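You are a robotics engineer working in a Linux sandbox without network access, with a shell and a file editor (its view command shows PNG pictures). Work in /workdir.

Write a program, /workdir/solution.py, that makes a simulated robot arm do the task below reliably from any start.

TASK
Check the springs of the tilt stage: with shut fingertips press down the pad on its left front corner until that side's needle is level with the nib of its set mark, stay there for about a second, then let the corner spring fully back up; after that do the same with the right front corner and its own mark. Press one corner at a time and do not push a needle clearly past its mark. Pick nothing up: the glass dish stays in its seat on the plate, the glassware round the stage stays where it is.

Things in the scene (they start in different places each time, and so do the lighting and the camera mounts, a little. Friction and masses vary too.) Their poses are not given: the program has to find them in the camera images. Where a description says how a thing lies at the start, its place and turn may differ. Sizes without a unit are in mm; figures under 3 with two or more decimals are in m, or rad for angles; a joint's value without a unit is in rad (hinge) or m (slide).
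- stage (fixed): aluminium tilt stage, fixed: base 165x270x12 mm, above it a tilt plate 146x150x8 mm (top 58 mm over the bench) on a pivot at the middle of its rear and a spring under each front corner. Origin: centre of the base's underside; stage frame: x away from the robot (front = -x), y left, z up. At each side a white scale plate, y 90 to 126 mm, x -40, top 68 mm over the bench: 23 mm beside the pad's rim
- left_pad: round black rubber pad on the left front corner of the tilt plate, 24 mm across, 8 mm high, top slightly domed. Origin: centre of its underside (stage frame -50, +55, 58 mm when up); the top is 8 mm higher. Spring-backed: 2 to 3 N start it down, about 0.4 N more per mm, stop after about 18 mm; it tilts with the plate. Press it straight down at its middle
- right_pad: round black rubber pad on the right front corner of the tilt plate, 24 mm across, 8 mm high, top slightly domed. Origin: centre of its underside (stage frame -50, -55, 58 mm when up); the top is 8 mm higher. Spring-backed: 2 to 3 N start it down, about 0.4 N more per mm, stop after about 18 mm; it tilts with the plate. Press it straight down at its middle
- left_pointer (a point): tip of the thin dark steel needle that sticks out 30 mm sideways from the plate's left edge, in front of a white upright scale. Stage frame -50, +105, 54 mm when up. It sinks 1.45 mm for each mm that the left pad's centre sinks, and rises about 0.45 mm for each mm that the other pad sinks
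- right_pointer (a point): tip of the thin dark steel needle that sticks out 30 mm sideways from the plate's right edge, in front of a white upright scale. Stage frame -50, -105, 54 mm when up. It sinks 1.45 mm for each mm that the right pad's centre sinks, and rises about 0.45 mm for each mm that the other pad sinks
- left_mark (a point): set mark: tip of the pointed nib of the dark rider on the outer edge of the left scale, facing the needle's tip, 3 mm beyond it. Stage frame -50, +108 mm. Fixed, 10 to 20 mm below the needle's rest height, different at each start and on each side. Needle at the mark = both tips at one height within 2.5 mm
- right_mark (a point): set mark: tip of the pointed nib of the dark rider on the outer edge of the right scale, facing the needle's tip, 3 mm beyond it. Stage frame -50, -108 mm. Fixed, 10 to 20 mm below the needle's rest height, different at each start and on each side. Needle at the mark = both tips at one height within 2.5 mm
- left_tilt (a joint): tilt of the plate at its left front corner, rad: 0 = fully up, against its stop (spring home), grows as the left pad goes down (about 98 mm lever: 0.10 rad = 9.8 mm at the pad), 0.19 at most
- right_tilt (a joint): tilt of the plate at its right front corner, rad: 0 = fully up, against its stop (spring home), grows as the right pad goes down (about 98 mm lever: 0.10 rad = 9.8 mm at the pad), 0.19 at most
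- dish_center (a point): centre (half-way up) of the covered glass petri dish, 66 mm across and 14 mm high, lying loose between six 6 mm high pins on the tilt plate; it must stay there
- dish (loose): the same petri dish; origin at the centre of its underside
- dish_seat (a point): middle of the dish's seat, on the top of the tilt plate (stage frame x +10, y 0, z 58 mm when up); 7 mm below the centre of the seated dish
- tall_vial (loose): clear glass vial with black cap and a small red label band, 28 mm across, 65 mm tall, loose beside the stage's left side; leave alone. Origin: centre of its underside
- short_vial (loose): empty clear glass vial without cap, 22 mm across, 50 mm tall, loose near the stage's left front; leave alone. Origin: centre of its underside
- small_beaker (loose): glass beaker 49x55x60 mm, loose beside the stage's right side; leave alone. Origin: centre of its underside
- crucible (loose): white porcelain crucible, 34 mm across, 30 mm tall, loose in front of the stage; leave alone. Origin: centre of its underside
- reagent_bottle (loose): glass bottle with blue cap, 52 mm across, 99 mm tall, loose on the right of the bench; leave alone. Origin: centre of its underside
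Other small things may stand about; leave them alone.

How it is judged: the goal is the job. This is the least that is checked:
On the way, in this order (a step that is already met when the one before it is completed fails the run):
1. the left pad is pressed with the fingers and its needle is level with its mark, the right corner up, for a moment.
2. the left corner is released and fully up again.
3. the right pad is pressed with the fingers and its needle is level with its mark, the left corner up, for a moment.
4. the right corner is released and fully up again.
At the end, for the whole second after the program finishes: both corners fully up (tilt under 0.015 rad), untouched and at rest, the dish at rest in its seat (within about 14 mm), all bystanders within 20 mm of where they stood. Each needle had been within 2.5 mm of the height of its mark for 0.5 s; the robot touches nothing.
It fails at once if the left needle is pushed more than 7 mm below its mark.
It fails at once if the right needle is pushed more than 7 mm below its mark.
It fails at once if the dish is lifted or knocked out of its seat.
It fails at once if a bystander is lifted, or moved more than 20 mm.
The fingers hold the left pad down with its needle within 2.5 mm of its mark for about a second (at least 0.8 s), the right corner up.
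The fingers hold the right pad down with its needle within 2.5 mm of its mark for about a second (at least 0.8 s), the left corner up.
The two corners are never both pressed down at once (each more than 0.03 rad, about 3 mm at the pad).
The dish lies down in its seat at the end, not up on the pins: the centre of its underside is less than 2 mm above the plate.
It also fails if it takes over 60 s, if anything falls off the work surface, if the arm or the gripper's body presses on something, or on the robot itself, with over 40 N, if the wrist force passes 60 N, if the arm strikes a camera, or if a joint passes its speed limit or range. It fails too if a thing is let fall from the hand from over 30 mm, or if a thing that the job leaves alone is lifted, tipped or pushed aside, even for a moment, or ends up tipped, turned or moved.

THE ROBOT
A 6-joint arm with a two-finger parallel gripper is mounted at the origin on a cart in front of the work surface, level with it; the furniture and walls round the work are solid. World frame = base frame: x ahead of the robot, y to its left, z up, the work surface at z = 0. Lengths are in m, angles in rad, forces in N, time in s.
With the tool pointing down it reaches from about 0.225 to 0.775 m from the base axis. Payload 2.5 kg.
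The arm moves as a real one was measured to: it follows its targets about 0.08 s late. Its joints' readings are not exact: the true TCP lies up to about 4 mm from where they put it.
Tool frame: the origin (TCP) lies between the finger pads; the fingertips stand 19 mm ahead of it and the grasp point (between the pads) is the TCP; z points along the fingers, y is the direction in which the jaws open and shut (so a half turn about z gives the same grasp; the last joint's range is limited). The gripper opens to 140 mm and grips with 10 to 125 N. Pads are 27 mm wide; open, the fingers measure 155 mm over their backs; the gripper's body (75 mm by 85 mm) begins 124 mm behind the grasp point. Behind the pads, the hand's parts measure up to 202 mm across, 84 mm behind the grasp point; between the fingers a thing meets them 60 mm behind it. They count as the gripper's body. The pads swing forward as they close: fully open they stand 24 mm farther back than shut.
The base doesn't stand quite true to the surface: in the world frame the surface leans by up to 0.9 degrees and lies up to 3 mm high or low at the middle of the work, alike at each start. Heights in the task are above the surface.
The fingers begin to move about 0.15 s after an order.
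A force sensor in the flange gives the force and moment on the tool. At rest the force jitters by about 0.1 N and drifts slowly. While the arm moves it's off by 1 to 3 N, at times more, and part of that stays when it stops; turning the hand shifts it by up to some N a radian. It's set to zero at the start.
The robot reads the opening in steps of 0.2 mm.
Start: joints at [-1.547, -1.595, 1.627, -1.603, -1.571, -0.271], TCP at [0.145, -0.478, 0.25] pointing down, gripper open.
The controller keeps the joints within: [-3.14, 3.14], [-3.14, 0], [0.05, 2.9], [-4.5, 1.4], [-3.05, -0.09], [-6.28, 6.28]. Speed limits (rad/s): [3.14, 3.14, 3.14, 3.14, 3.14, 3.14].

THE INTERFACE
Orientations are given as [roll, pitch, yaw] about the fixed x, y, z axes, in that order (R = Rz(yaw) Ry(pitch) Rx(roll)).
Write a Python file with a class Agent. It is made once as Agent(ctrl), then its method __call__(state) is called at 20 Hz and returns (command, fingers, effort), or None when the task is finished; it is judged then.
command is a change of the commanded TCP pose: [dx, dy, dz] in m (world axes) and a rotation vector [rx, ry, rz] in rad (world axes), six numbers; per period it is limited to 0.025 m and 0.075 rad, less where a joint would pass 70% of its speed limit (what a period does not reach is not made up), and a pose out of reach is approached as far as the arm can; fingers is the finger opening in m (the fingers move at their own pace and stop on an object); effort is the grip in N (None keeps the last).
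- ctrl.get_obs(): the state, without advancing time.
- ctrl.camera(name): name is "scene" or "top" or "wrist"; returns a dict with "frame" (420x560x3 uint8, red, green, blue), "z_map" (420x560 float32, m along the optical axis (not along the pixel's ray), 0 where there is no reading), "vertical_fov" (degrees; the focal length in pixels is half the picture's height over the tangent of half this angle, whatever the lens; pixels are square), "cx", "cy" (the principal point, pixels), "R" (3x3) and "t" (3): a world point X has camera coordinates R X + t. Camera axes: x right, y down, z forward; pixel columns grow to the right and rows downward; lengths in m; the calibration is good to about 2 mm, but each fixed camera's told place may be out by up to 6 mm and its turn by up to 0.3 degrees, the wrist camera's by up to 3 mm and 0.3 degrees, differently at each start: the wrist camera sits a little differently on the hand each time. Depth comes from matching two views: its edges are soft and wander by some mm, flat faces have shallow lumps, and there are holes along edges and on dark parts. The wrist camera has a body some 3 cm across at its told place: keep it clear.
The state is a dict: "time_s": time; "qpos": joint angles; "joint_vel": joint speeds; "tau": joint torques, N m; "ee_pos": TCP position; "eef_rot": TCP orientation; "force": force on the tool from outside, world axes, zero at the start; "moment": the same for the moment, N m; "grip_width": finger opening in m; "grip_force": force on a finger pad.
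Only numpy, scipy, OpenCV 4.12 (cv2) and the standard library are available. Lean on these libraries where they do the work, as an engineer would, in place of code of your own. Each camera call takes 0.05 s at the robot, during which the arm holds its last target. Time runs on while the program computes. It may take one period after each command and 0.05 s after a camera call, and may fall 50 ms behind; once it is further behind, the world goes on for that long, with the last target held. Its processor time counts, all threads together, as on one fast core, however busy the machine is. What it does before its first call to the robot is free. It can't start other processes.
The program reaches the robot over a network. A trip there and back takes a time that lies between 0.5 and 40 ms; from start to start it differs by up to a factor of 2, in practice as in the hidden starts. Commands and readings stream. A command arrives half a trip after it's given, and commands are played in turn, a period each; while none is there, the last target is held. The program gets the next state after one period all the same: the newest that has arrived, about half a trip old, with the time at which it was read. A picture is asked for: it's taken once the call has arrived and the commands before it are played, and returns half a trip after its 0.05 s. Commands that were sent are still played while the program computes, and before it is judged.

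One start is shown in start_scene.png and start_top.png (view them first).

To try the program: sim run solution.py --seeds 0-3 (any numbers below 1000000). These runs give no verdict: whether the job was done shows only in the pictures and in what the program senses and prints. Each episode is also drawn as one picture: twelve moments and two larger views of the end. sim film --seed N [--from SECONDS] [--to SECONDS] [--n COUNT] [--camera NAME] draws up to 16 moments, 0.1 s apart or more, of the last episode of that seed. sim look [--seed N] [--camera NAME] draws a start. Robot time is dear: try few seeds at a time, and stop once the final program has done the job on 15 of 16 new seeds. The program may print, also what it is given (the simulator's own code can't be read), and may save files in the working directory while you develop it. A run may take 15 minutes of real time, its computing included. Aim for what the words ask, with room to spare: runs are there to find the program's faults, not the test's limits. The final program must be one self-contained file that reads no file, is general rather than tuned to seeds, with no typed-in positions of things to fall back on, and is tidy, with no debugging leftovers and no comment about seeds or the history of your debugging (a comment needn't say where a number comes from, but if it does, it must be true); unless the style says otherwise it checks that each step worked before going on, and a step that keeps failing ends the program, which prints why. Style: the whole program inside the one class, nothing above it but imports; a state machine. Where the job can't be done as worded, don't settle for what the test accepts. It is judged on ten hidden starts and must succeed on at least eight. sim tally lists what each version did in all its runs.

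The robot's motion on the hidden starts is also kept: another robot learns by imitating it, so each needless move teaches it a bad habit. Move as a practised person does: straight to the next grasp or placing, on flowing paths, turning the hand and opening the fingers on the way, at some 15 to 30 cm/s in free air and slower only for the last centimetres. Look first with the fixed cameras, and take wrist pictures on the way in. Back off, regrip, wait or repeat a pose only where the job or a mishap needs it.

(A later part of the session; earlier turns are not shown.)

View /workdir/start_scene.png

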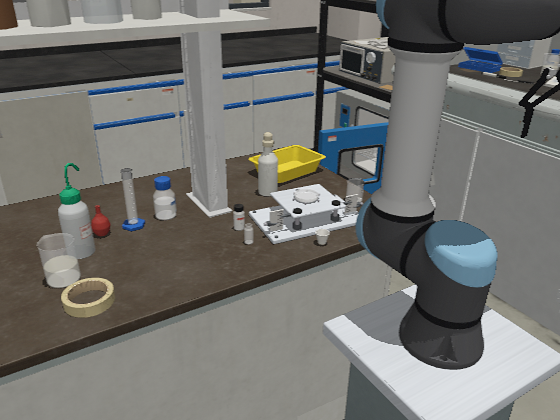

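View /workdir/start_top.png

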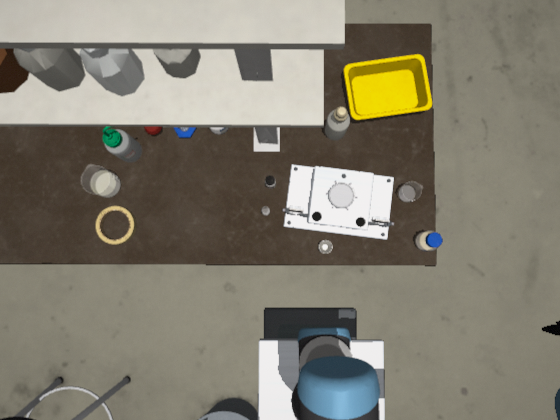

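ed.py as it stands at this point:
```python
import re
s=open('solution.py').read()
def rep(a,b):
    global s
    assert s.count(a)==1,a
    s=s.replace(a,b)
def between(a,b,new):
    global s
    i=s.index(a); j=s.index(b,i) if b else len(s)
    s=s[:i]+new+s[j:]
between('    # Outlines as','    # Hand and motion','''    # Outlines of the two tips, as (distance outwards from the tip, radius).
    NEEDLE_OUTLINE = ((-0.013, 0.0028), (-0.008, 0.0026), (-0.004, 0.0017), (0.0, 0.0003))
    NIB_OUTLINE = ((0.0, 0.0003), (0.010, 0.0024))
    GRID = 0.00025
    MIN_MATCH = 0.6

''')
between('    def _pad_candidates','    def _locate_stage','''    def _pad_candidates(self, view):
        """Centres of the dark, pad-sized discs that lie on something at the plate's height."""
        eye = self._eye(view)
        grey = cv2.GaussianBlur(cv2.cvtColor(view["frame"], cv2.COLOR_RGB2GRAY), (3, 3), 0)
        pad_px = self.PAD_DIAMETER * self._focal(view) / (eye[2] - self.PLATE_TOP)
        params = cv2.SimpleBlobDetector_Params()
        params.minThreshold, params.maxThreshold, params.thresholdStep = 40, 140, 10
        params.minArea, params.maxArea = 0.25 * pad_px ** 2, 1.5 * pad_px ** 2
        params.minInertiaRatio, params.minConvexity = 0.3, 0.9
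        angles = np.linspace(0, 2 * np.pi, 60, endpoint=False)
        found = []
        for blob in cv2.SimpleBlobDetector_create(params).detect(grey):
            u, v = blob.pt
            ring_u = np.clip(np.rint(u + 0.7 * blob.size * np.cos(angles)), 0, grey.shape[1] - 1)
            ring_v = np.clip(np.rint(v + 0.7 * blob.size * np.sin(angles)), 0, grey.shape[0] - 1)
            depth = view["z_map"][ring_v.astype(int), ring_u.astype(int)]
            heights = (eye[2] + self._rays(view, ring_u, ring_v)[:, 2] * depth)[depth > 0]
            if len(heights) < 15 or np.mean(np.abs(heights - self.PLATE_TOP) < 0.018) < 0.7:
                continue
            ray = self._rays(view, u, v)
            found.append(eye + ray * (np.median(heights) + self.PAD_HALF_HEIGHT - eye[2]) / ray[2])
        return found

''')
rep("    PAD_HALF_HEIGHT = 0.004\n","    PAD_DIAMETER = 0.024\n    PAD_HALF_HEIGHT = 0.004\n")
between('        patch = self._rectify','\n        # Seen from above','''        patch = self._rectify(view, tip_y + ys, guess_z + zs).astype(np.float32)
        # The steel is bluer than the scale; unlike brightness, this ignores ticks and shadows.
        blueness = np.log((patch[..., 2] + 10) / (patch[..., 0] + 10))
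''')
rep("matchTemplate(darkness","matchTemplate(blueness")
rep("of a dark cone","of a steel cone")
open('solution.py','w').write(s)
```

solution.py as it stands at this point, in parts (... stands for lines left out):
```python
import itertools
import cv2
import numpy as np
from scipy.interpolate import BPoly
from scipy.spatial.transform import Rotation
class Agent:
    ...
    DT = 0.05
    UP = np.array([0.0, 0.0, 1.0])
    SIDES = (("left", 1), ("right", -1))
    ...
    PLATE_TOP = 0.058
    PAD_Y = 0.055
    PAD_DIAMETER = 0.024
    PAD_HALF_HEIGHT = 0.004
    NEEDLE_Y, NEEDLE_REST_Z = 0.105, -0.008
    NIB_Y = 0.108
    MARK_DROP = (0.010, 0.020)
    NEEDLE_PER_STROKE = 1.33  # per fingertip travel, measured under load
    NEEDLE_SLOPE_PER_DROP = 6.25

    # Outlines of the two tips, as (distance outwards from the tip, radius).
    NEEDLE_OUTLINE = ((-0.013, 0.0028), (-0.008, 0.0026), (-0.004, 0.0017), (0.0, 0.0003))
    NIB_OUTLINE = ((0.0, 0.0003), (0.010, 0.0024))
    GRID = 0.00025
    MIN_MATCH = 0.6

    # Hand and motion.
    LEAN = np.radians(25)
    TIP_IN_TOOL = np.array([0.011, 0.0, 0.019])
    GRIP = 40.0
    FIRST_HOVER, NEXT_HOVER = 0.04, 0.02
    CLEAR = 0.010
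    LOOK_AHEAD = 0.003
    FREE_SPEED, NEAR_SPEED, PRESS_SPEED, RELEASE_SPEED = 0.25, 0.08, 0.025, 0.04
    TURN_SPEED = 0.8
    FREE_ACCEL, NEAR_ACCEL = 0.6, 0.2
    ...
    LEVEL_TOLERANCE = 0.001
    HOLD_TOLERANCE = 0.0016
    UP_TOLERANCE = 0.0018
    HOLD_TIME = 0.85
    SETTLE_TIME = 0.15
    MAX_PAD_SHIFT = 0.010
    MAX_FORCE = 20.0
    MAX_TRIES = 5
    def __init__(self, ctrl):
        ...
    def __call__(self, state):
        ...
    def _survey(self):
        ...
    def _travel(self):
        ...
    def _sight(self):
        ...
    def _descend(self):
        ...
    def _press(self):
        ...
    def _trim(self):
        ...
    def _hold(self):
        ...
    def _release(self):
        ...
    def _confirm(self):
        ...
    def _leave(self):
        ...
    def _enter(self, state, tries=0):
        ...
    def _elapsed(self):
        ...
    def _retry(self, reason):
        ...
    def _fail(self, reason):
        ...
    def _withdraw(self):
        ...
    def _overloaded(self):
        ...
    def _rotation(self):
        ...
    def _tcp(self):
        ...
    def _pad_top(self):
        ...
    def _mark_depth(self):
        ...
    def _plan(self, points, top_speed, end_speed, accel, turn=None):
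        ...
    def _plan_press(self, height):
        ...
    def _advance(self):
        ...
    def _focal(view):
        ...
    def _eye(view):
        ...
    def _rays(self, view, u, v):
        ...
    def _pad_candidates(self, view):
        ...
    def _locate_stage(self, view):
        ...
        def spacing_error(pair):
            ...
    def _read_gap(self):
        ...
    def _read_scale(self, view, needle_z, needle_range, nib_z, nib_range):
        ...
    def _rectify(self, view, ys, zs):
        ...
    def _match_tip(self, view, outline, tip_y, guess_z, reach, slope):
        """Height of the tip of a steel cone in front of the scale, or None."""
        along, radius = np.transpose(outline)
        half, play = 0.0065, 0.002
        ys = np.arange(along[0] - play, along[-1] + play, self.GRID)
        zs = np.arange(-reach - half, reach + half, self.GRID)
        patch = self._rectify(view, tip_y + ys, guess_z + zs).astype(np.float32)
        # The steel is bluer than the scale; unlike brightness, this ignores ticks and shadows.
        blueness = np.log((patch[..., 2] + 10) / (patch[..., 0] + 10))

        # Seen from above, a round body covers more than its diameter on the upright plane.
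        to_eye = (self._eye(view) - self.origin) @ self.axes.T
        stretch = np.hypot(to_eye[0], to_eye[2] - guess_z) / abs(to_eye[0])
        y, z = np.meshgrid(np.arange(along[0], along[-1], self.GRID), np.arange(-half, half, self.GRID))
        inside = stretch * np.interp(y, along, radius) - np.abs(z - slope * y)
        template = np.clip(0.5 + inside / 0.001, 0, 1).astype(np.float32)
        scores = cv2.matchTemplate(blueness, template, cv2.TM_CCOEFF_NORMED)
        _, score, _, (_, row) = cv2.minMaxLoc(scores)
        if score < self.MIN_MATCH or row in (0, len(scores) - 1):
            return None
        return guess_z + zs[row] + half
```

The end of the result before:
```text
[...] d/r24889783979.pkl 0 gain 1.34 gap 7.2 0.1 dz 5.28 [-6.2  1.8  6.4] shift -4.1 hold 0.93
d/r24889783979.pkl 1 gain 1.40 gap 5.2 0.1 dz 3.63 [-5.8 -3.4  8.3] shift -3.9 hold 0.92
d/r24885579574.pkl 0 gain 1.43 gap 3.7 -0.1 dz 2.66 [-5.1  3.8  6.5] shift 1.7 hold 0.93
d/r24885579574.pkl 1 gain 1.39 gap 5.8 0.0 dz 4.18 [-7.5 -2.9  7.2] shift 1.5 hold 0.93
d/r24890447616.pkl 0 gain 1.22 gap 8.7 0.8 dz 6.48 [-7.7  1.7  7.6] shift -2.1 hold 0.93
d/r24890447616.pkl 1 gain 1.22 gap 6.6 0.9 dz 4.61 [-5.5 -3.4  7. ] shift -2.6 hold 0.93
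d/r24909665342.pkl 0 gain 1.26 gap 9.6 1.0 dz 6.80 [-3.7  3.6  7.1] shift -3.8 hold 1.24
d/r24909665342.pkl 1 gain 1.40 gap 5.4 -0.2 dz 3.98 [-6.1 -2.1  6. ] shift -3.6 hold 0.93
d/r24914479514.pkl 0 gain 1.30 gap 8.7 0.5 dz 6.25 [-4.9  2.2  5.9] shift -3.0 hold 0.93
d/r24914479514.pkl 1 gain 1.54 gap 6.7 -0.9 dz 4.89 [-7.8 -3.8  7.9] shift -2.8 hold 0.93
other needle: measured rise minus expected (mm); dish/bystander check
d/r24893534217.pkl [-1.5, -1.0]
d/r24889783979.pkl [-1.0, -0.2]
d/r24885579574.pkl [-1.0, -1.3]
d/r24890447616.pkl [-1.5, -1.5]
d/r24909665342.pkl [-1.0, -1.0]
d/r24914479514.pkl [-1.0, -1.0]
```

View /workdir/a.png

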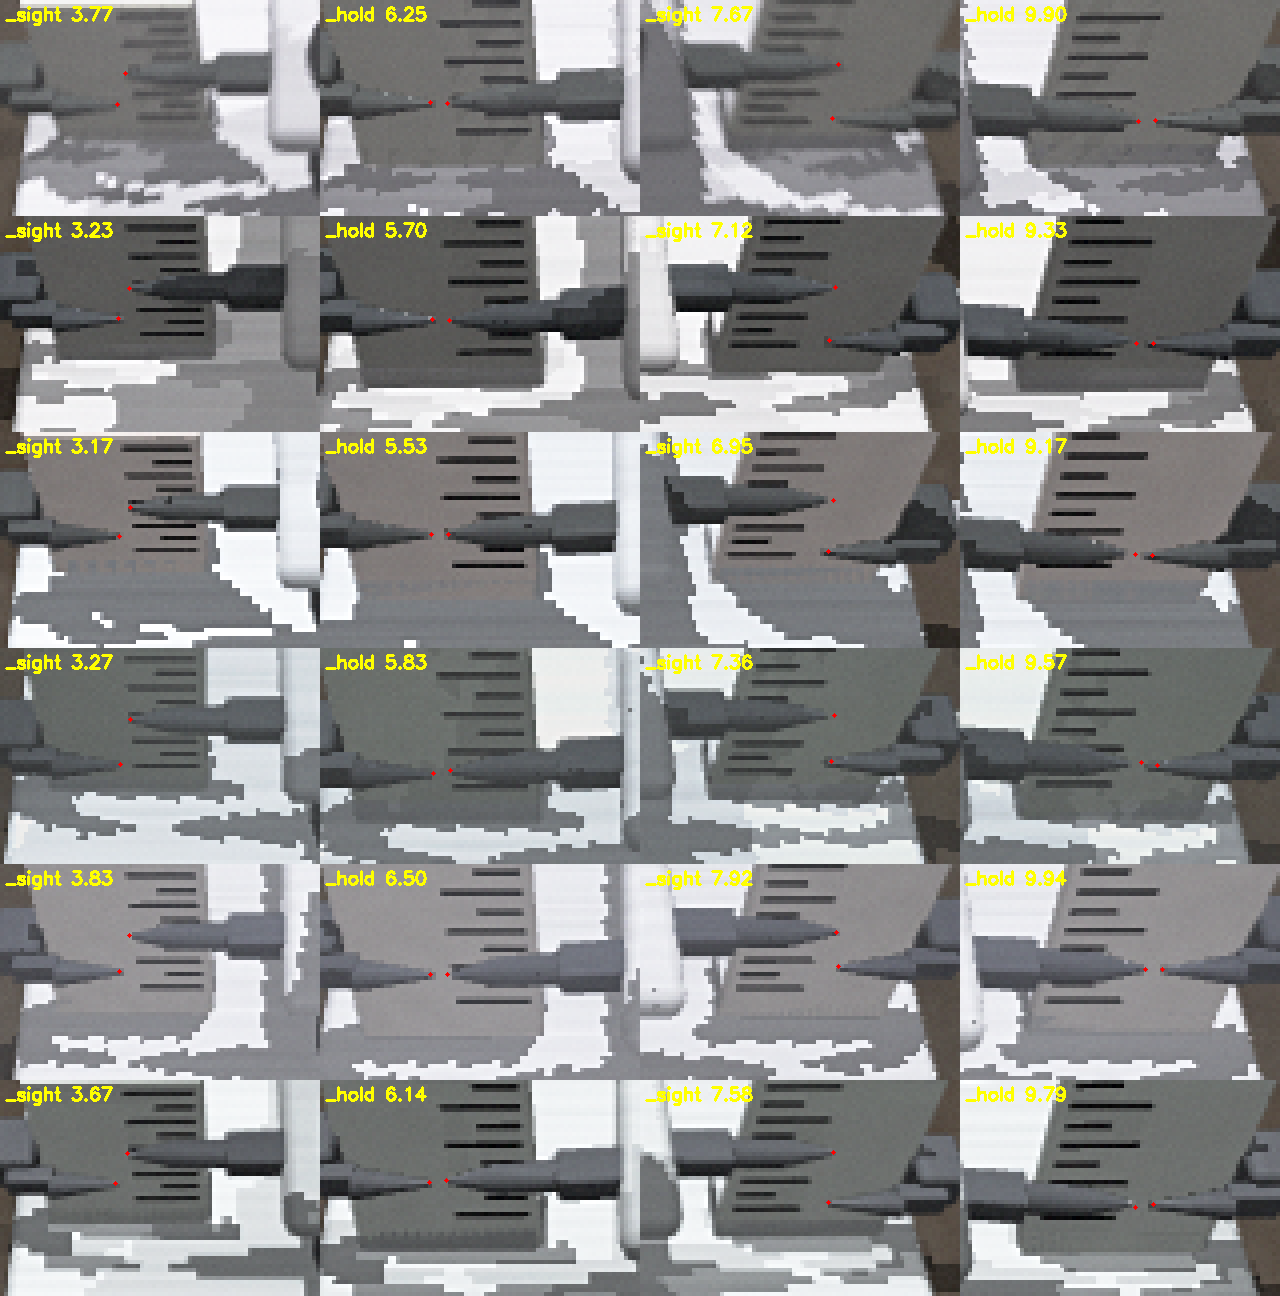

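```bash
cd /workdir; cat > t2.py <<'E'
import pickle,cv2,numpy as np,sys
from solution import Agent
np.set_printoptions(precision=2,suppress=True,linewidth=170)
a=Agent(None);mm=cv2.minMaxLoc;last=[]
def spy(x):
    r=mm(x); p=x.max(1); far=np.abs(np.arange(len(p))-r[3][1])>20
    last[:]=[r[1],r[3][0]*.25-2,p[far].max() if far.any() else 0]; return r
cv2.minMaxLoc=spy
def both(p,c,dz,slope,gap):
    a.origin,a.axes=p['frame'];a.corner=c
    n=a._match_tip(p['view'],a.NEEDLE_OUTLINE,.105,-.007+dz,.006,slope);yn=last[1]
    m=a._match_tip(p['view'],a.NIB_OUTLINE,.108,-.007-gap,.006,0);ym=last[1]
    return np.array([(n-m)*1e3,yn-ym]) if n and m else np.array([np.nan]*2)
rows=[]
for fn in sys.argv[1:]:
    A,log=pickle.load(open(fn,'rb'));sc=[]
    for p in A:
        for (ar,r) in p['m']:
            a.origin,a.axes=p['frame'];a.corner=p['corner'];a._match_tip(p['view'],*ar);sc.append(list(last))
    sc=np.array(sc);print(fn,'min score %.2f, min margin %.2f, max |dy| %.2f'%(sc[:,0].min(),(sc[:,0]-sc[:,2]).min(),abs(sc[:,1]).max()))
    g=lambda s,c:[p for p in A if p['state']==s and p['corner']==c][-1]
    gap=[g('_sight',c)['m'][0][1]-g('_sight',c)['m'][1][1] for c in (0,1)]
    for c in (0,1):
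        th=gap[c]/.143;H,C=g('_hold',c),g('_confirm',c)
        own=both(H,c,-gap[c],-.894*th,gap[c])-both(C,c,0,0,gap[c])
        oth=both(H,1-c,.31*gap[c],.894*th,gap[1-c])-both(C,1-c,0,0,gap[1-c])
        rows.append([th,own[1],oth[1],oth[0]+.313*own[0]])
rows=np.array(rows);print('theta, own dy, other dy, other dz resid');print(np.nanmean(rows,0),np.nanstd(rows,0))
E
python3 t2.py $(grep -o 'd/r.*pkl' o1.txt) d/r24813050799.pkl d/r24813268976.pkl d/r24811582009.pkl d/r24814161776.pkl
```

```text
d/r24893534217.pkl min score 0.84, min margin 0.48, max |dy| 1.50
d/r24889783979.pkl min score 0.78, min margin 0.49, max |dy| 1.25
d/r24885579574.pkl min score 0.83, min margin 0.64, max |dy| 2.00
d/r24890447616.pkl min score 0.82, min margin 0.31, max |dy| 2.00
d/r24909665342.pkl min score 0.92, min margin 0.54, max |dy| 1.00
d/r24914479514.pkl min score 0.69, min margin 0.53, max |dy| 1.25
d/r24813050799.pkl min score 0.92, min margin 0.57, max |dy| 2.00
d/r24813268976.pkl min score 0.92, min margin 0.42, max |dy| 2.00
d/r24811582009.pkl min score 0.88, min margin 0.36, max |dy| 2.00
d/r24814161776.pkl min score 0.89, min margin 0.56, max |dy| 1.25
theta, own dy, other dy, other dz resid
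[ 0.1  -0.15  0.05 -0.34] [0.02 0.69 0.31 0.2 ]
```

```bash
cd /workdir; python3 - <<'E'
exec(open('ed.py').read().split("between('    # Outlines as'")[0])
rep("half, play = 0.0065, 0.002","half, play = 0.0065, 0.004")
rep("MIN_MATCH = 0.6","MIN_MATCH = 0.55")
rep("(patch[..., 0] + 10))\n","(patch[..., 0] + 10))\n        blueness = cv2.GaussianBlur(blueness, (0, 0), 0.0005 / self.GRID)\n")
open('solution.py','w').write(s)
E
sed -i 's/\*.25-2,/*.25-4,/' t2.py; python3 t2.py $(grep -o 'd/r.*pkl' o1.txt) d/r24813050799.pkl d/r24813268976.pkl d/r24811582009.pkl d/r24814161776.pkl; cat solution.py; awk 'length>100' solution.py
```

```text
d/r24893534217.pkl min score 0.89, min margin 0.46, max |dy| 1.25
d/r24889783979.pkl min score 0.87, min margin 0.44, max |dy| 1.75
d/r24885579574.pkl min score 0.90, min margin 0.61, max |dy| 2.25
d/r24890447616.pkl min score 0.88, min margin 0.22, max |dy| 2.75
d/r24909665342.pkl min score 0.94, min margin 0.48, max |dy| 1.25
d/r24914479514.pkl min score 0.84, min margin 0.42, max |dy| 1.50
d/r24813050799.pkl min score 0.93, min margin 0.48, max |dy| 2.75
d/r24813268976.pkl min score 0.94, min margin 0.41, max |dy| 2.00
d/r24811582009.pkl min score 0.90, min margin 0.35, max |dy| 2.50
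d/r24814161776.pkl min score 0.93, min margin 0.46, max |dy| 1.25
theta, own dy, other dy, other dz resid
[ 0.1  -0.19  0.19 -0.3 ] [0.02 0.64 0.3  0.17]
import itertools

import cv2
import numpy as np
from scipy.interpolate import BPoly
from scipy.spatial.transform import Rotation


class Agent:
    """Presses each front corner of the tilt stage until its needle meets its mark.

    States: survey; then for each corner travel, sight, descend, press, hold (with trim
    if the needle is off), release and confirm; then leave. The shut hand leans towards
    the robot, so that the wrist camera sees the scales from the front, and moves straight
    down and up on the pad. Positions of the hand are those of its fingertips' lower edge.
    """

    DT = 0.05
    UP = np.array([0.0, 0.0, 1.0])
    SIDES = (("left", 1), ("right", -1))

    # Stage: its frame is kept with the origin midway between the pads' centres.
    PLATE_TOP = 0.058
    PAD_Y = 0.055
    PAD_DIAMETER = 0.024
    PAD_HALF_HEIGHT = 0.004
    NEEDLE_Y, NEEDLE_REST_Z = 0.105, -0.008
    NIB_Y = 0.108
    MARK_DROP = (0.010, 0.020)
    NEEDLE_PER_STROKE = 1.33  # per fingertip travel, measured under load
    NEEDLE_SLOPE_PER_DROP = 6.25

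    # Outlines of the two tips, as (distance outwards from the tip, radius).
    NEEDLE_OUTLINE = ((-0.013, 0.0028), (-0.008, 0.0026), (-0.004, 0.0017), (0.0, 0.0003))
    NIB_OUTLINE = ((0.0, 0.0003), (0.010, 0.0024))
    GRID = 0.00025
    MIN_MATCH = 0.55

    # Hand and motion.
    LEAN = np.radians(25)
    TIP_IN_TOOL = np.array([0.011, 0.0, 0.019])
    GRIP = 40.0
    FIRST_HOVER, NEXT_HOVER = 0.04, 0.02
    CLEAR = 0.010
    LOOK_AHEAD = 0.003
    FREE_SPEED, NEAR_SPEED, PRESS_SPEED, RELEASE_SPEED = 0.25, 0.08, 0.025, 0.04
    TURN_SPEED = 0.8
    FREE_ACCEL, NEAR_ACCEL = 0.6, 0.2

    # Checks.
    LEVEL_TOLERANCE = 0.001
    HOLD_TOLERANCE = 0.0016
    UP_TOLERANCE = 0.0018
    HOLD_TIME = 0.85
    SETTLE_TIME = 0.15
    MAX_PAD_SHIFT = 0.010
    MAX_FORCE = 20.0
    MAX_TRIES = 5

    def __init__(self, ctrl):
        self.ctrl = ctrl
        self.state = self._survey
        self.obs = None
        self.entered = 0.0
        self.tries = 0
        self.corner = 0

        # Commanded pose of the fingertips, and the path they follow.
        self.tip = self.lean = self.yaw = None
        self.path = self.arc = None
        self.done = self.speed = 0.0
        self.limits = self.turn = None

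        # What has been sensed.
        self.tip_in_camera = None
        self.origin = self.axes = None      # stage frame
        self.rest_z = self.rest_gap = None  # needle height and needle-to-mark gap when up
        self.pad_shift = 0.0                # height of first touch over the pad's top as seen
        self.needle_moved = False
        self.free_force = None
        self.level_since = None

    def __call__(self, state):
        self.obs = state
        if self.tip is None:
            self.lean, self.yaw = state["eef_rot"][1:]
            self.tip = state["ee_pos"] + self._rotation().apply(self.TIP_IN_TOOL)
        tcp, rotation = self._tcp(), self._rotation()
        # A state returns True once it has used this period, else the next one runs at once.
        while self.state is not None and not self.state():
            pass
        if self.state is None:
            return None
        command = np.r_[self._tcp() - tcp, (self._rotation() * rotation.inv()).as_rotvec()]
        return command, 0.0, self.GRIP

    # ------------------------------------------------------------------ states

    def _survey(self):
        """Find the stage from above and set off for the first pad."""
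        if not self._locate_stage(self.ctrl.camera("top")):
            return self._retry("the top camera does not show the two pads")
        wrist = self.ctrl.camera("wrist")
        self.tip_in_camera = wrist["R"] @ self.tip + wrist["t"]

        # The camera's side of the hand turns to face the robot, the shorter way round.
        stage_yaw = np.arctan2(self.axes[0, 1], self.axes[0, 0])
        turn = (stage_yaw - self.yaw) % (2 * np.pi) - np.pi
        hover = self._pad_top() + self.FIRST_HOVER * self.UP
        flight_time = abs(turn) / self.TURN_SPEED
        speed = min(self.FREE_SPEED, np.linalg.norm(hover - self.tip) / max(flight_time, self.DT))
        self._plan([hover + 0.11 * self.UP, hover], speed, self.NEAR_SPEED, self.FREE_ACCEL, turn)
        return self._enter(self._travel)

    def _travel(self):
        return self._advance() or self._enter(self._sight)

    def _sight(self):
        """On the way in, refine the stage's place and read how far down the mark is."""
        view = self.ctrl.camera("wrist")
        if self.corner == 0 and not self._locate_stage(view):
            return self._retry("the wrist camera does not show the two pads")
        reading = self._read_scale(view, self.NEEDLE_REST_Z, 0.007,
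                                   self.NEEDLE_REST_Z - np.mean(self.MARK_DROP), 0.012)
        if reading is None:
            return self._retry("the needle and its mark cannot be made out")
        gap = reading[0] - reading[1]
        if not self.MARK_DROP[0] - 0.002 < gap < self.MARK_DROP[1] + 0.002:
            return self._retry(f"the mark reads {gap * 1000:.1f} mm below the needle")
        self.rest_z, self.rest_gap = reading[0], gap
        self.free_force = np.array(self.obs["force"])
        self.needle_moved = False

        pad = self._pad_top()
        end = pad + 0.002 * self.UP
        height = self.tip[2] - pad[2]
        middle = pad + 0.5 * height * self.UP
        self._plan([self.tip - 0.2 * height * self.UP, middle, middle, end],
                   self.NEAR_SPEED, self.PRESS_SPEED, self.NEAR_ACCEL)
        return self._enter(self._descend)

    def _descend(self):
        if self._overloaded():
            return self._fail("the hand met something on its way down")
        if self._advance():
            return True
        self._plan_press(self._mark_depth())
        return self._enter(self._press)

    def _press(self):
        """Push straight down; shortly before the mark, correct the stroke from the needle."""
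        if self._overloaded():
            return self._fail("the pad does not give way")
        if not self.needle_moved and self.tip[2] - self._mark_depth() < self.LOOK_AHEAD:
            if self._read_gap() is None:
                return self._retry("the needle cannot be read while the pad goes down")
            if self.pad_shift < -self.MAX_PAD_SHIFT:
                return self._fail("the needle does not move")
            self._plan_press(min(self._mark_depth(), self.tip[2]))
        return self._advance() or self._enter(self._hold)

    def _trim(self):
        if self._overloaded():
            return self._fail("the pad does not give way")
        return self._advance() or self._enter(self._hold, self.tries)

    def _hold(self):
        """Watch the needle stay at the mark; trim the depth if it is off."""
        if self._elapsed() < self.SETTLE_TIME:
            return True
        now = self.obs["time_s"]
        gap = self._read_gap()
        if gap is None:
            return self._retry("the needle cannot be read while the pad is down")
        tolerance = self.LEVEL_TOLERANCE if self.level_since is None else self.HOLD_TOLERANCE
        if abs(gap) > tolerance:
            self.level_since = None
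            if self.tries >= self.MAX_TRIES:
                return self._fail(f"the needle stays {gap * 1000:.1f} mm off its mark")
            self._plan_press(self.tip[2] - gap / self.NEEDLE_PER_STROKE)
            return self._enter(self._trim, self.tries + 1)
        if self.level_since is None:
            self.level_since = now
        if now - self.level_since < self.HOLD_TIME:
            return True
        print(f"{self.SIDES[self.corner][0]} needle held {gap * 1000:+.1f} mm from its mark, "
              f"which is {self.rest_gap * 1000:.1f} mm below rest")
        self.level_since = None
        rise = self.rest_gap / self.NEEDLE_PER_STROKE + self.CLEAR
        self._plan([self.tip + rise * self.UP], self.RELEASE_SPEED, self.RELEASE_SPEED,
                   self.NEAR_ACCEL)
        return self._enter(self._release)

    def _release(self):
        return self._advance() or self._enter(self._confirm)

    def _confirm(self):
        """Check that the corner sprang back, then go on to the next pad or away."""
        reading = self._read_scale(self.ctrl.camera("wrist"), self.rest_z, 0.004,
                                   self.rest_z - self.rest_gap, 0.004)
        if reading is None or abs(reading[0] - reading[1] - self.rest_gap) > self.UP_TOLERANCE:
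            return self._retry("the needle is not seen back at its rest height")
        print(f"{self.SIDES[self.corner][0]} corner is back up")
        if self.corner + 1 == len(self.SIDES):
            return self._withdraw()
        self.corner += 1
        hover = self._pad_top() + self.NEXT_HOVER * self.UP
        self._plan([self.tip + 0.035 * self.UP, hover + 0.025 * self.UP, hover],
                   self.FREE_SPEED, self.NEAR_SPEED, self.FREE_ACCEL)
        return self._enter(self._travel)

    def _leave(self):
        return self._advance() or self._enter(None)

    # ------------------------------------------------------------- transitions

    def _enter(self, state, tries=0):
        self.state, self.tries, self.entered = state, tries, self.obs["time_s"]
        return False

    def _elapsed(self):
        return self.obs["time_s"] - self.entered

    def _retry(self, reason):
        """Stand still for a period and run the same state again, a few times at most."""
        self.tries += 1
        self.speed = 0.0
        return self.tries < self.MAX_TRIES or self._fail(reason)

    def _fail(self, reason):
        print(f"Stopped at the {self.SIDES[self.corner][0]} corner: {reason}")
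        self.speed = 0.0
        return self._enter(None) if self.origin is None else self._withdraw()

    def _withdraw(self):
        height = max(self.tip[2], self._pad_top()[2] + self.FIRST_HOVER)
        self._plan([np.r_[self.tip[:2], height]], self.NEAR_SPEED, 0.0, self.NEAR_ACCEL)
        return self._enter(self._leave)

    def _overloaded(self):
        return np.linalg.norm(self.obs["force"] - self.free_force) > self.MAX_FORCE

    # ------------------------------------------------------------------ motion

    def _rotation(self):
        return Rotation.from_euler("xyz", [np.pi, self.lean, self.yaw])

    def _tcp(self):
        return self.tip - self._rotation().apply(self.TIP_IN_TOOL)

    def _pad_top(self):
        """Where the fingertips first touch the present pad."""
        side = self.SIDES[self.corner][1]
        local = [0.0, side * self.PAD_Y, self.PAD_HALF_HEIGHT + self.pad_shift]
        return self.origin + local @ self.axes

    def _mark_depth(self):
        """Height of the fingertips that brings the needle to its mark."""
        return self._pad_top()[2] - self.rest_gap / self.NEEDLE_PER_STROKE

    def _plan(self, points, top_speed, end_speed, accel, turn=None):
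        """Start a Bezier path from the commanded pose, keeping the present speed."""
        control = np.array([self.tip, *points])
        self.path = BPoly(control[:, None, :], [0, 1])(np.linspace(0, 1, 200))
        self.arc = np.r_[0, np.cumsum(np.linalg.norm(np.diff(self.path, axis=0), axis=1))]
        self.done = 0.0
        self.limits = top_speed, end_speed, accel
        self.turn = None if turn is None else (self.lean, self.yaw, turn)

    def _plan_press(self, height):
        self._plan([np.r_[self.tip[:2], height]], self.PRESS_SPEED, 0.0, self.NEAR_ACCEL)

    def _advance(self):
        """Move one period along the path; False once its end has been commanded."""
        top_speed, end_speed, accel = self.limits
        length = self.arc[-1]
        left = length - self.done
        if left < max(1e-6, 0.5 * end_speed * self.DT):
            self.speed = min(self.speed, end_speed)
            return False
        gain = accel * self.DT
        braking = np.sqrt(end_speed ** 2 + 2 * accel * left + gain ** 2 / 4) - gain / 2
        self.speed = min(self.speed + gain, top_speed, braking)
        self.done = min(self.done + self.speed * self.DT, length)
        self.tip = np.array([np.interp(self.done, self.arc, axis) for axis in self.path.T])
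        if self.turn is not None:
            # Turn evenly along the path and ease out before its end.
            share = min(self.done / length / 0.95, 1.0)
            share = (share - max(share - 0.7, 0.0) ** 2 / 0.6) / 0.85
            lean, yaw, turn = self.turn
            self.lean, self.yaw = lean + share ** 2 * (self.LEAN - lean), yaw + share * turn
        return True

    # -------------------------------------------------------------- perception

    @staticmethod
    def _focal(view):
        return view["frame"].shape[0] / 2 / np.tan(np.radians(view["vertical_fov"]) / 2)

    @staticmethod
    def _eye(view):
        return -view["R"].T @ view["t"]

    def _rays(self, view, u, v):
        """World directions through pixels, scaled to unit depth."""
        f = self._focal(view)
        return np.stack([(u - view["cx"]) / f, (v - view["cy"]) / f, np.ones_like(u)], -1) @ view["R"]

    def _pad_candidates(self, view):
        """Centres of the dark, pad-sized discs that lie on something at the plate's height."""
        eye = self._eye(view)
        grey = cv2.GaussianBlur(cv2.cvtColor(view["frame"], cv2.COLOR_RGB2GRAY), (3, 3), 0)
        pad_px = self.PAD_DIAMETER * self._focal(view) / (eye[2] - self.PLATE_TOP)
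        params = cv2.SimpleBlobDetector_Params()
        params.minThreshold, params.maxThreshold, params.thresholdStep = 40, 140, 10
        params.minArea, params.maxArea = 0.25 * pad_px ** 2, 1.5 * pad_px ** 2
        params.minInertiaRatio, params.minConvexity = 0.3, 0.9
        angles = np.linspace(0, 2 * np.pi, 60, endpoint=False)
        found = []
        for blob in cv2.SimpleBlobDetector_create(params).detect(grey):
            u, v = blob.pt
            ring_u = np.clip(np.rint(u + 0.7 * blob.size * np.cos(angles)), 0, grey.shape[1] - 1)
            ring_v = np.clip(np.rint(v + 0.7 * blob.size * np.sin(angles)), 0, grey.shape[0] - 1)
            depth = view["z_map"][ring_v.astype(int), ring_u.astype(int)]
            heights = (eye[2] + self._rays(view, ring_u, ring_v)[:, 2] * depth)[depth > 0]
            if len(heights) < 15 or np.mean(np.abs(heights - self.PLATE_TOP) < 0.018) < 0.7:
                continue
            ray = self._rays(view, u, v)
            found.append(eye + ray * (np.median(heights) + self.PAD_HALF_HEIGHT - eye[2]) / ray[2])
        return found

    def _locate_stage(self, view):
        """Set the stage frame from the two pads; False if they are not seen."""
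        def spacing_error(pair):
            return abs(np.linalg.norm(pair[0] - pair[1]) - 2 * self.PAD_Y)

        pairs = itertools.combinations(self._pad_candidates(view), 2)
        if self.origin is not None:
            pairs = (p for p in pairs if np.linalg.norm(np.mean(p, axis=0) - self.origin) < 0.03)
        pair = min(pairs, key=spacing_error, default=None)
        if pair is None or spacing_error(pair) > 0.006:
            return False
        right, left = sorted(pair, key=lambda pad: pad[1])
        # The known spacing of the pads gives their range better than the depth map does.
        eye = self._eye(view)
        self.origin = eye + ((left + right) / 2 - eye) * 2 * self.PAD_Y / np.linalg.norm(left - right)
        across = np.r_[(left - right)[:2], 0.0]
        across /= np.linalg.norm(across)
        self.axes = np.array([np.cross(across, self.UP), across, self.UP])
        return True

    def _read_gap(self):
        """Height of the needle over its mark, or None; also learns where the pad is touched."""
        view = self.ctrl.camera("wrist")
        tip_z = (view["R"].T @ (self.tip_in_camera - view["t"]))[2]
        stroke = self._pad_top()[2] - tip_z
        reading = self._read_scale(view, self.rest_z - max(stroke, 0.0) * self.NEEDLE_PER_STROKE,
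                                   0.012, self.rest_z - self.rest_gap, 0.004)
        if reading is None:
            return None
        gap = reading[0] - reading[1]
        drop = self.rest_gap - gap
        self.needle_moved = drop > 0.001
        if self.needle_moved or stroke > 0:
            self.pad_shift += drop / self.NEEDLE_PER_STROKE - stroke
        return gap

    def _read_scale(self, view, needle_z, needle_range, nib_z, nib_range):
        """Stage heights of the needle's tip and of the nib, each searched round a guess."""
        slope = (needle_z - self.NEEDLE_REST_Z) * self.NEEDLE_SLOPE_PER_DROP
        needle = self._match_tip(view, self.NEEDLE_OUTLINE, self.NEEDLE_Y, needle_z, needle_range, slope)
        nib = self._match_tip(view, self.NIB_OUTLINE, self.NIB_Y, nib_z, nib_range, 0.0)
        return None if needle is None or nib is None else (needle, nib)

    def _rectify(self, view, ys, zs):
        """The picture resampled on the upright plane through the needle and the nib."""
        y, z = np.meshgrid(self.SIDES[self.corner][1] * ys, zs)
        world = self.origin + y[..., None] * self.axes[1] + z[..., None] * self.axes[2]
        seen = world @ view["R"].T + view["t"]
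        pixels = seen[..., :2] / seen[..., 2:] * self._focal(view) + [view["cx"], view["cy"]]
        return cv2.remap(view["frame"], pixels.astype(np.float32), None, cv2.INTER_LINEAR)

    def _match_tip(self, view, outline, tip_y, guess_z, reach, slope):
        """Height of the tip of a steel cone in front of the scale, or None."""
        along, radius = np.transpose(outline)
        half, play = 0.0065, 0.004
        ys = np.arange(along[0] - play, along[-1] + play, self.GRID)
        zs = np.arange(-reach - half, reach + half, self.GRID)
        patch = self._rectify(view, tip_y + ys, guess_z + zs).astype(np.float32)
        # The steel is bluer than the scale; unlike brightness, this ignores ticks and shadows.
        blueness = np.log((patch[..., 2] + 10) / (patch[..., 0] + 10))
        blueness = cv2.GaussianBlur(blueness, (0, 0), 0.0005 / self.GRID)

        # Seen from above, a round body covers more than its diameter on the upright plane.
        to_eye = (self._eye(view) - self.origin) @ self.axes.T
        stretch = np.hypot(to_eye[0], to_eye[2] - guess_z) / abs(to_eye[0])
        y, z = np.meshgrid(np.arange(along[0], along[-1], self.GRID), np.arange(-half, half, self.GRID))
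        inside = stretch * np.interp(y, along, radius) - np.abs(z - slope * y)
        template = np.clip(0.5 + inside / 0.001, 0, 1).astype(np.float32)
        scores = cv2.matchTemplate(blueness, template, cv2.TM_CCOEFF_NORMED)
        _, score, _, (_, row) = cv2.minMaxLoc(scores)
        if score < self.MIN_MATCH or row in (0, len(scores) - 1):
            return None
        return guess_z + zs[row] + half
        return np.stack([(u - view["cx"]) / f, (v - view["cy"]) / f, np.ones_like(u)], -1) @ view["R"]
        self.origin = eye + ((left + right) / 2 - eye) * 2 * self.PAD_Y / np.linalg.norm(left - right)
        needle = self._match_tip(view, self.NEEDLE_OUTLINE, self.NEEDLE_Y, needle_z, needle_range, slope)
        y, z = np.meshgrid(np.arange(along[0], along[-1], self.GRID), np.arange(-half, half, self.GRID))
```

```bash
cd /workdir; python3 - <<'E'
exec(open('ed.py').read().split("between('    # Outlines as'")[0])
rep('''        return np.stack([(u - view["cx"]) / f, (v - view["cy"]) / f, np.ones_like(u)], -1) @ view["R"]''','''        x, y = (u - view["cx"]) / f, (v - view["cy"]) / f
        return np.stack([x, y, np.ones_like(x)], -1) @ view["R"]''')
rep('''        eye = self._eye(view)
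        self.origin = eye + ((left + right) / 2 - eye) * 2 * self.PAD_Y / np.linalg.norm(left - right)''','''        eye, scale = self._eye(view), 2 * self.PAD_Y / np.linalg.norm(left - right)
        self.origin = eye + scale * ((left + right) / 2 - eye)''')
rep("self.NEEDLE_Y, needle_z, needle_range, slope)","self.NEEDLE_Y,\n                                 needle_z, needle_range, slope)")
rep("along[-1], self.GRID), np.arange(-half","along[-1], self.GRID),\n                           np.arange(-half")
open('solution.py','w').write(s)
E
sim run solution.py --seeds 200-207 | tee o2.txt | grep -v printed
```

```text
seed 200: ran (12.22 s)
  peaks (forces smoothed over 0.04 s; joint_speed as a share of its limit): {'wrist_N': 11.05, 'joint_speed': 0.57}
    left needle held +0.4 mm from its mark, which is 15.5 mm below rest
    left corner is back up
    right needle held -0.2 mm from its mark, which is 16.2 mm below rest
    right corner is back up
seed 201: ran (12.11 s)
  peaks (forces smoothed over 0.04 s; joint_speed as a share of its limit): {'wrist_N': 10.95, 'joint_speed': 0.5}
    left needle held +0.3 mm from its mark, which is 18.8 mm below rest
    left corner is back up
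    right needle held +0.3 mm from its mark, which is 10.5 mm below rest
    right corner is back up
seed 202: ran (12.14 s)
  peaks (forces smoothed over 0.04 s; joint_speed as a share of its limit): {'wrist_N': 9.3, 'joint_speed': 0.48}
    left needle held +0.5 mm from its mark, which is 14.7 mm below rest
    left corner is back up
    right needle held +0.2 mm from its mark, which is 10.7 mm below rest
    right corner is back up
seed 203: ran (11.66 s)
  peaks (forces smoothed over 0.04 s; joint_speed as a share of its limit): {'wrist_N': 8.67, 'joint_speed': 0.55}
    left needle held +0.1 mm from its mark, which is 14.7 mm below rest
    left corner is back up
    right needle held -0.2 mm from its mark, which is 11.0 mm below rest
    right corner is back up
seed 204: ran (12.53 s)
  peaks (forces smoothed over 0.04 s; joint_speed as a share of its limit): {'wrist_N': 10.4, 'joint_speed': 0.56}
    left needle held +1.1 mm from its mark, which is 20.0 mm below rest
    left corner is back up
    right needle held -0.0 mm from its mark, which is 12.2 mm below rest
    right corner is back up
seed 205: ran (11.97 s)
  peaks (forces smoothed over 0.04 s; joint_speed as a share of its limit): {'wrist_N': 9.73, 'joint_speed': 0.54}
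    left needle held +0.8 mm from its mark, which is 15.7 mm below rest
    left corner is back up
    right needle held +0.1 mm from its mark, which is 10.2 mm below rest
    right corner is back up
seed 206: ran (11.42 s)
  peaks (forces smoothed over 0.04 s; joint_speed as a share of its limit): {'wrist_N': 9.1, 'joint_speed': 0.5}
    left needle held -0.1 mm from its mark, which is 12.0 mm below rest
    left corner is back up
    right needle held -0.0 mm from its mark, which is 11.2 mm below rest
    right corner is back up
seed 207: ran (11.98 s)
  peaks (forces smoothed over 0.04 s; joint_speed as a share of its limit): {'wrist_N': 8.85, 'joint_speed': 0.52}
    left needle held +0.2 mm from its mark, which is 11.7 mm below rest
    left corner is back up
    right needle held +0.1 mm from its mark, which is 10.0 mm below rest
    right corner is back up
seed 200 drawn, picture: /workdir/pics/film_25_200.png
seed 201 drawn, picture: /workdir/pics/film_25_201.png
seed 202 drawn, picture: /workdir/pics/film_25_202.png
seed 203 drawn, picture: /workdir/pics/film_25_203.png
seed 204 drawn, picture: /workdir/pics/film_25_204.png
seed 205 drawn, picture: /workdir/pics/film_25_205.png
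seed 206 drawn, picture: /workdir/pics/film_25_206.png
seed 207 drawn, picture: /workdir/pics/film_25_207.png
8 run
```

```bash
cd /workdir; sim run solution.py --seeds 208-215 | tee o3.txt | grep -v printed; python3 - <<'E'
import cv2,glob,numpy as np
fs=sorted(glob.glob('pics/film_*_2[01][0-9].png'),key=lambda f:f[-7:])
ims=[cv2.resize(cv2.imread(f)[675:,:600],(480,360),interpolation=cv2.INTER_AREA)[40:320] for f in fs]
cv2.imwrite('a.png',np.vstack([np.hstack(ims[i:i+4]) for i in range(0,16,4)]))
E
sim film --seed 204 --from 3.3 --to 11.5 --n 16 --camera wrist; sim tally
```

View /workdir/a.png

```text
seed 208: ran (12.15 s)
  peaks (forces smoothed over 0.04 s; joint_speed as a share of its limit): {'wrist_N': 11.52, 'joint_speed': 0.51}
    left needle held +0.4 mm from its mark, which is 11.7 mm below rest
    left corner is back up
    right needle held +0.5 mm from its mark, which is 18.2 mm below rest
    right corner is back up
seed 209: ran (12.43 s)
  peaks (forces smoothed over 0.04 s; joint_speed as a share of its limit): {'wrist_N': 11.04, 'joint_speed': 0.58}
    left needle held +0.7 mm from its mark, which is 12.7 mm below rest
    left corner is back up
    right needle held +0.3 mm from its mark, which is 16.5 mm below rest
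    right corner is back up
seed 210: ran (12.18 s)
  peaks (forces smoothed over 0.04 s; joint_speed as a share of its limit): {'wrist_N': 10.22, 'joint_speed': 0.49}
    left needle held +0.2 mm from its mark, which is 16.2 mm below rest
    left corner is back up
    right needle held -0.1 mm from its mark, which is 14.2 mm below rest
    right corner is back up
seed 211: ran (11.97 s)
  peaks (forces smoothed over 0.04 s; joint_speed as a share of its limit): {'wrist_N': 10.05, 'joint_speed': 0.5}
    left needle held -0.4 mm from its mark, which is 11.0 mm below rest
    left corner is back up
    right needle held +0.2 mm from its mark, which is 14.0 mm below rest
    right corner is back up
seed 212: ran (11.79 s)
  peaks (forces smoothed over 0.04 s; joint_speed as a share of its limit): {'wrist_N': 8.45, 'joint_speed': 0.47}
    left needle held +0.3 mm from its mark, which is 10.5 mm below rest
    left corner is back up
    right needle held +0.1 mm from its mark, which is 12.7 mm below rest
    right corner is back up
seed 213: ran (12.03 s)
  peaks (forces smoothed over 0.04 s; joint_speed as a share of its limit): {'wrist_N': 11.46, 'joint_speed': 0.5}
    left needle held +0.6 mm from its mark, which is 11.7 mm below rest
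    left corner is back up
    right needle held +0.6 mm from its mark, which is 19.5 mm below rest
    right corner is back up
seed 214: ran (11.32 s)
  peaks (forces smoothed over 0.04 s; joint_speed as a share of its limit): {'wrist_N': 9.19, 'joint_speed': 0.39}
    left needle held -0.1 mm from its mark, which is 10.5 mm below rest
    left corner is back up
    right needle held +0.5 mm from its mark, which is 12.7 mm below rest
    right corner is back up
seed 215: ran (12.27 s)
  peaks (forces smoothed over 0.04 s; joint_speed as a share of its limit): {'wrist_N': 10.77, 'joint_speed': 0.43}
    left needle held +0.5 mm from its mark, which is 16.0 mm below rest
    left corner is back up
    right needle held +0.4 mm from its mark, which is 16.7 mm below rest
    right corner is back up
seed 208 drawn, picture: /workdir/pics/film_33_208.png
seed 209 drawn, picture: /workdir/pics/film_33_209.png
seed 210 drawn, picture: /workdir/pics/film_33_210.png
seed 211 drawn, picture: /workdir/pics/film_33_211.png
seed 212 drawn, picture: /workdir/pics/film_33_212.png
seed 213 drawn, picture: /workdir/pics/film_33_213.png
seed 214 drawn, picture: /workdir/pics/film_33_214.png
seed 215 drawn, picture: /workdir/pics/film_33_215.png
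8 run
picture: /workdir/pics/part_0_204.png
version 1, cap.py: 4 runs, on seeds 0-3; peak wrist force 0 N, highest fall 0 mm, largest shift of a thing to be left alone 0 mm
version 2, ex.py: 1 runs, on seeds 0; peak wrist force 8 N, highest fall 0 mm, largest shift of a thing to be left alone 0 mm
version 3, dbg.py: 2 runs, on seeds 1-2; peak wrist force 10 N, highest fall 0 mm, largest shift of a thing to be left alone 0 mm
version 4, dbg.py: 4 runs, on seeds 1-4; peak wrist force 11 N, highest fall 0 mm, largest shift of a thing to be left alone 0 mm
version 5, dbg.py: 6 runs, on seeds 100-105; peak wrist force 11 N, highest fall 0 mm, largest shift of a thing to be left alone 0 mm
version 6, solution.py as it stands: 16 runs, on seeds 200-215; peak wrist force 12 N, highest fall 0 mm, largest shift of a thing to be left alone 0 mm
```

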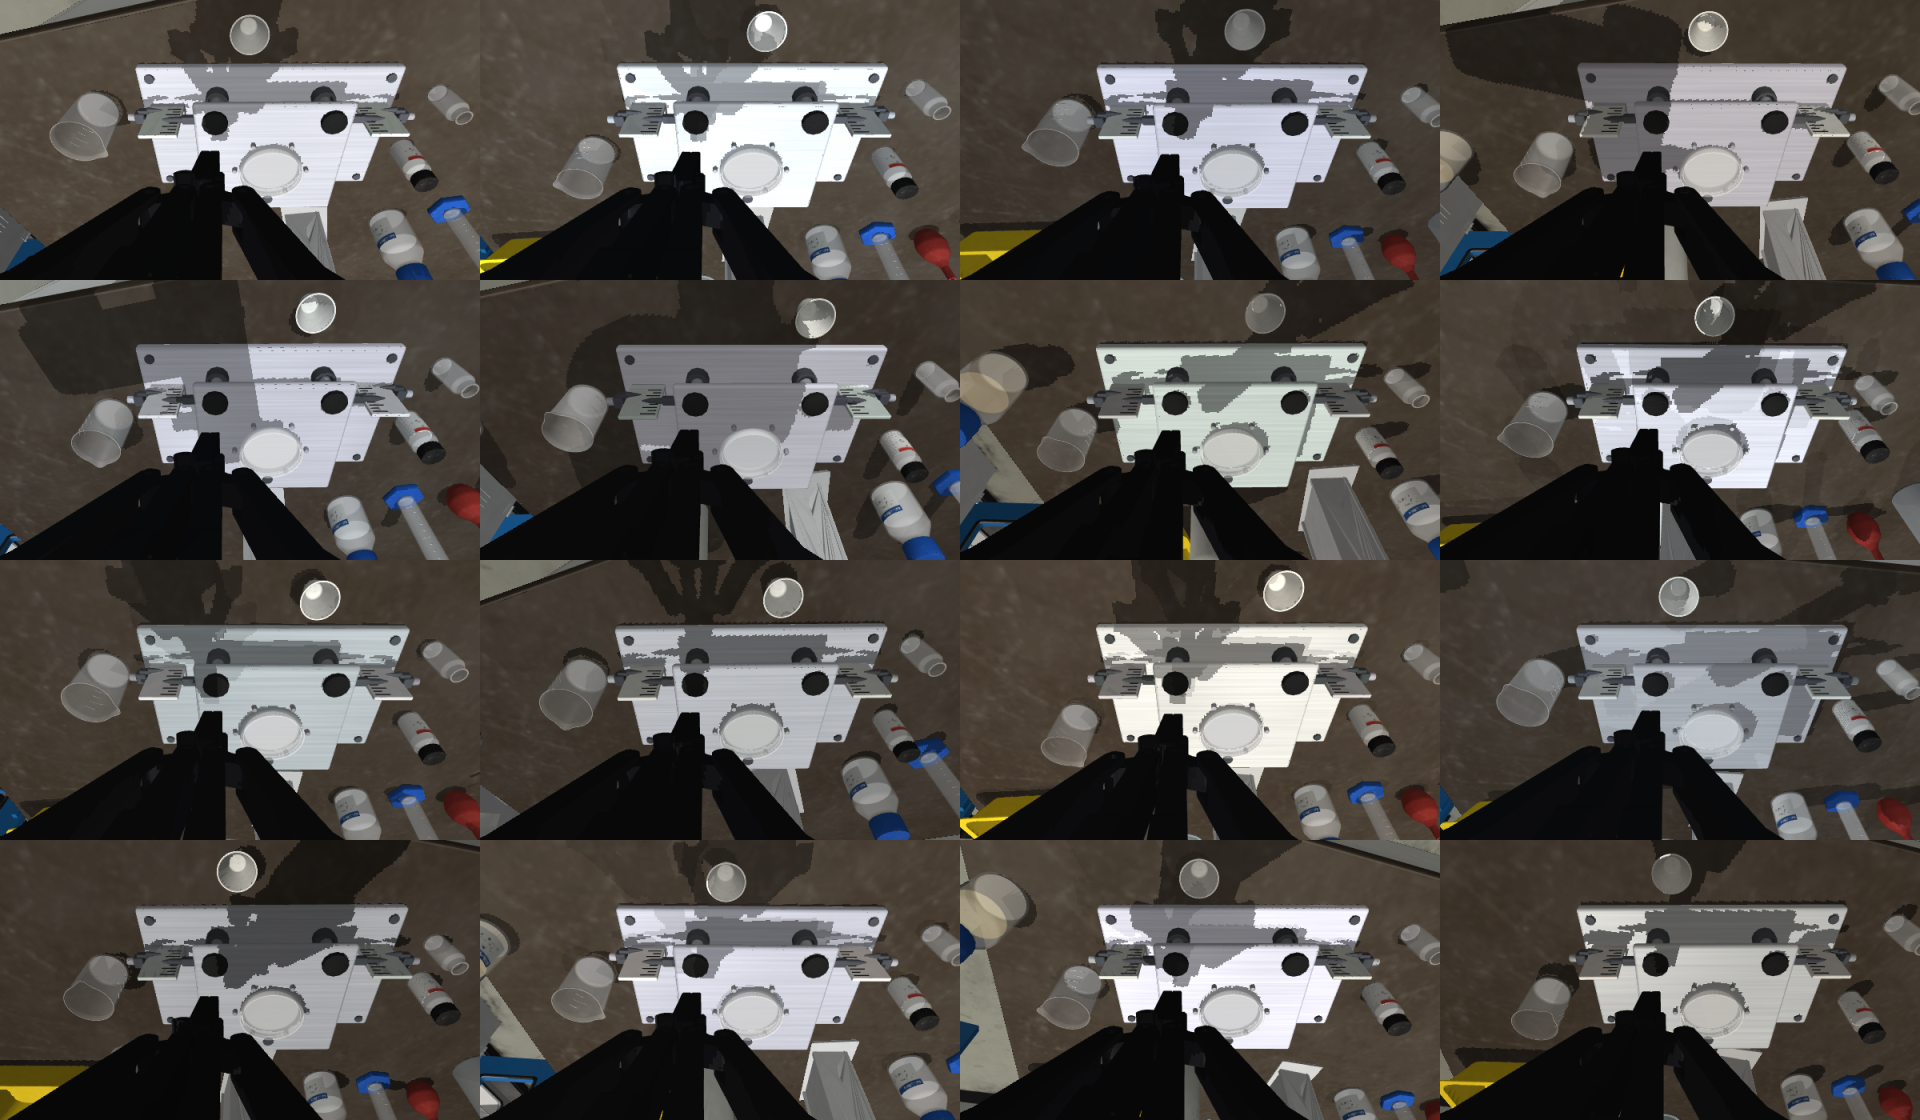

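View /workdir/pics/part_0_204.png

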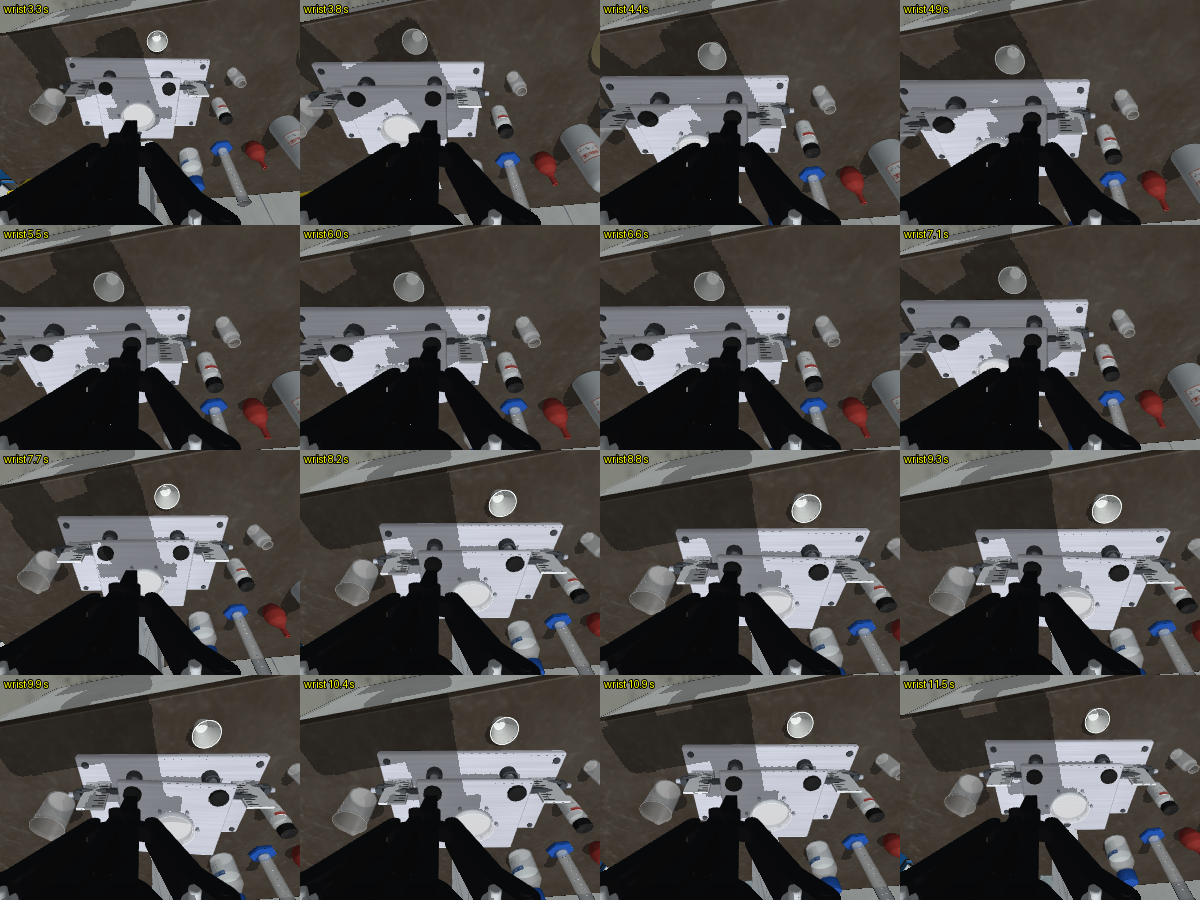

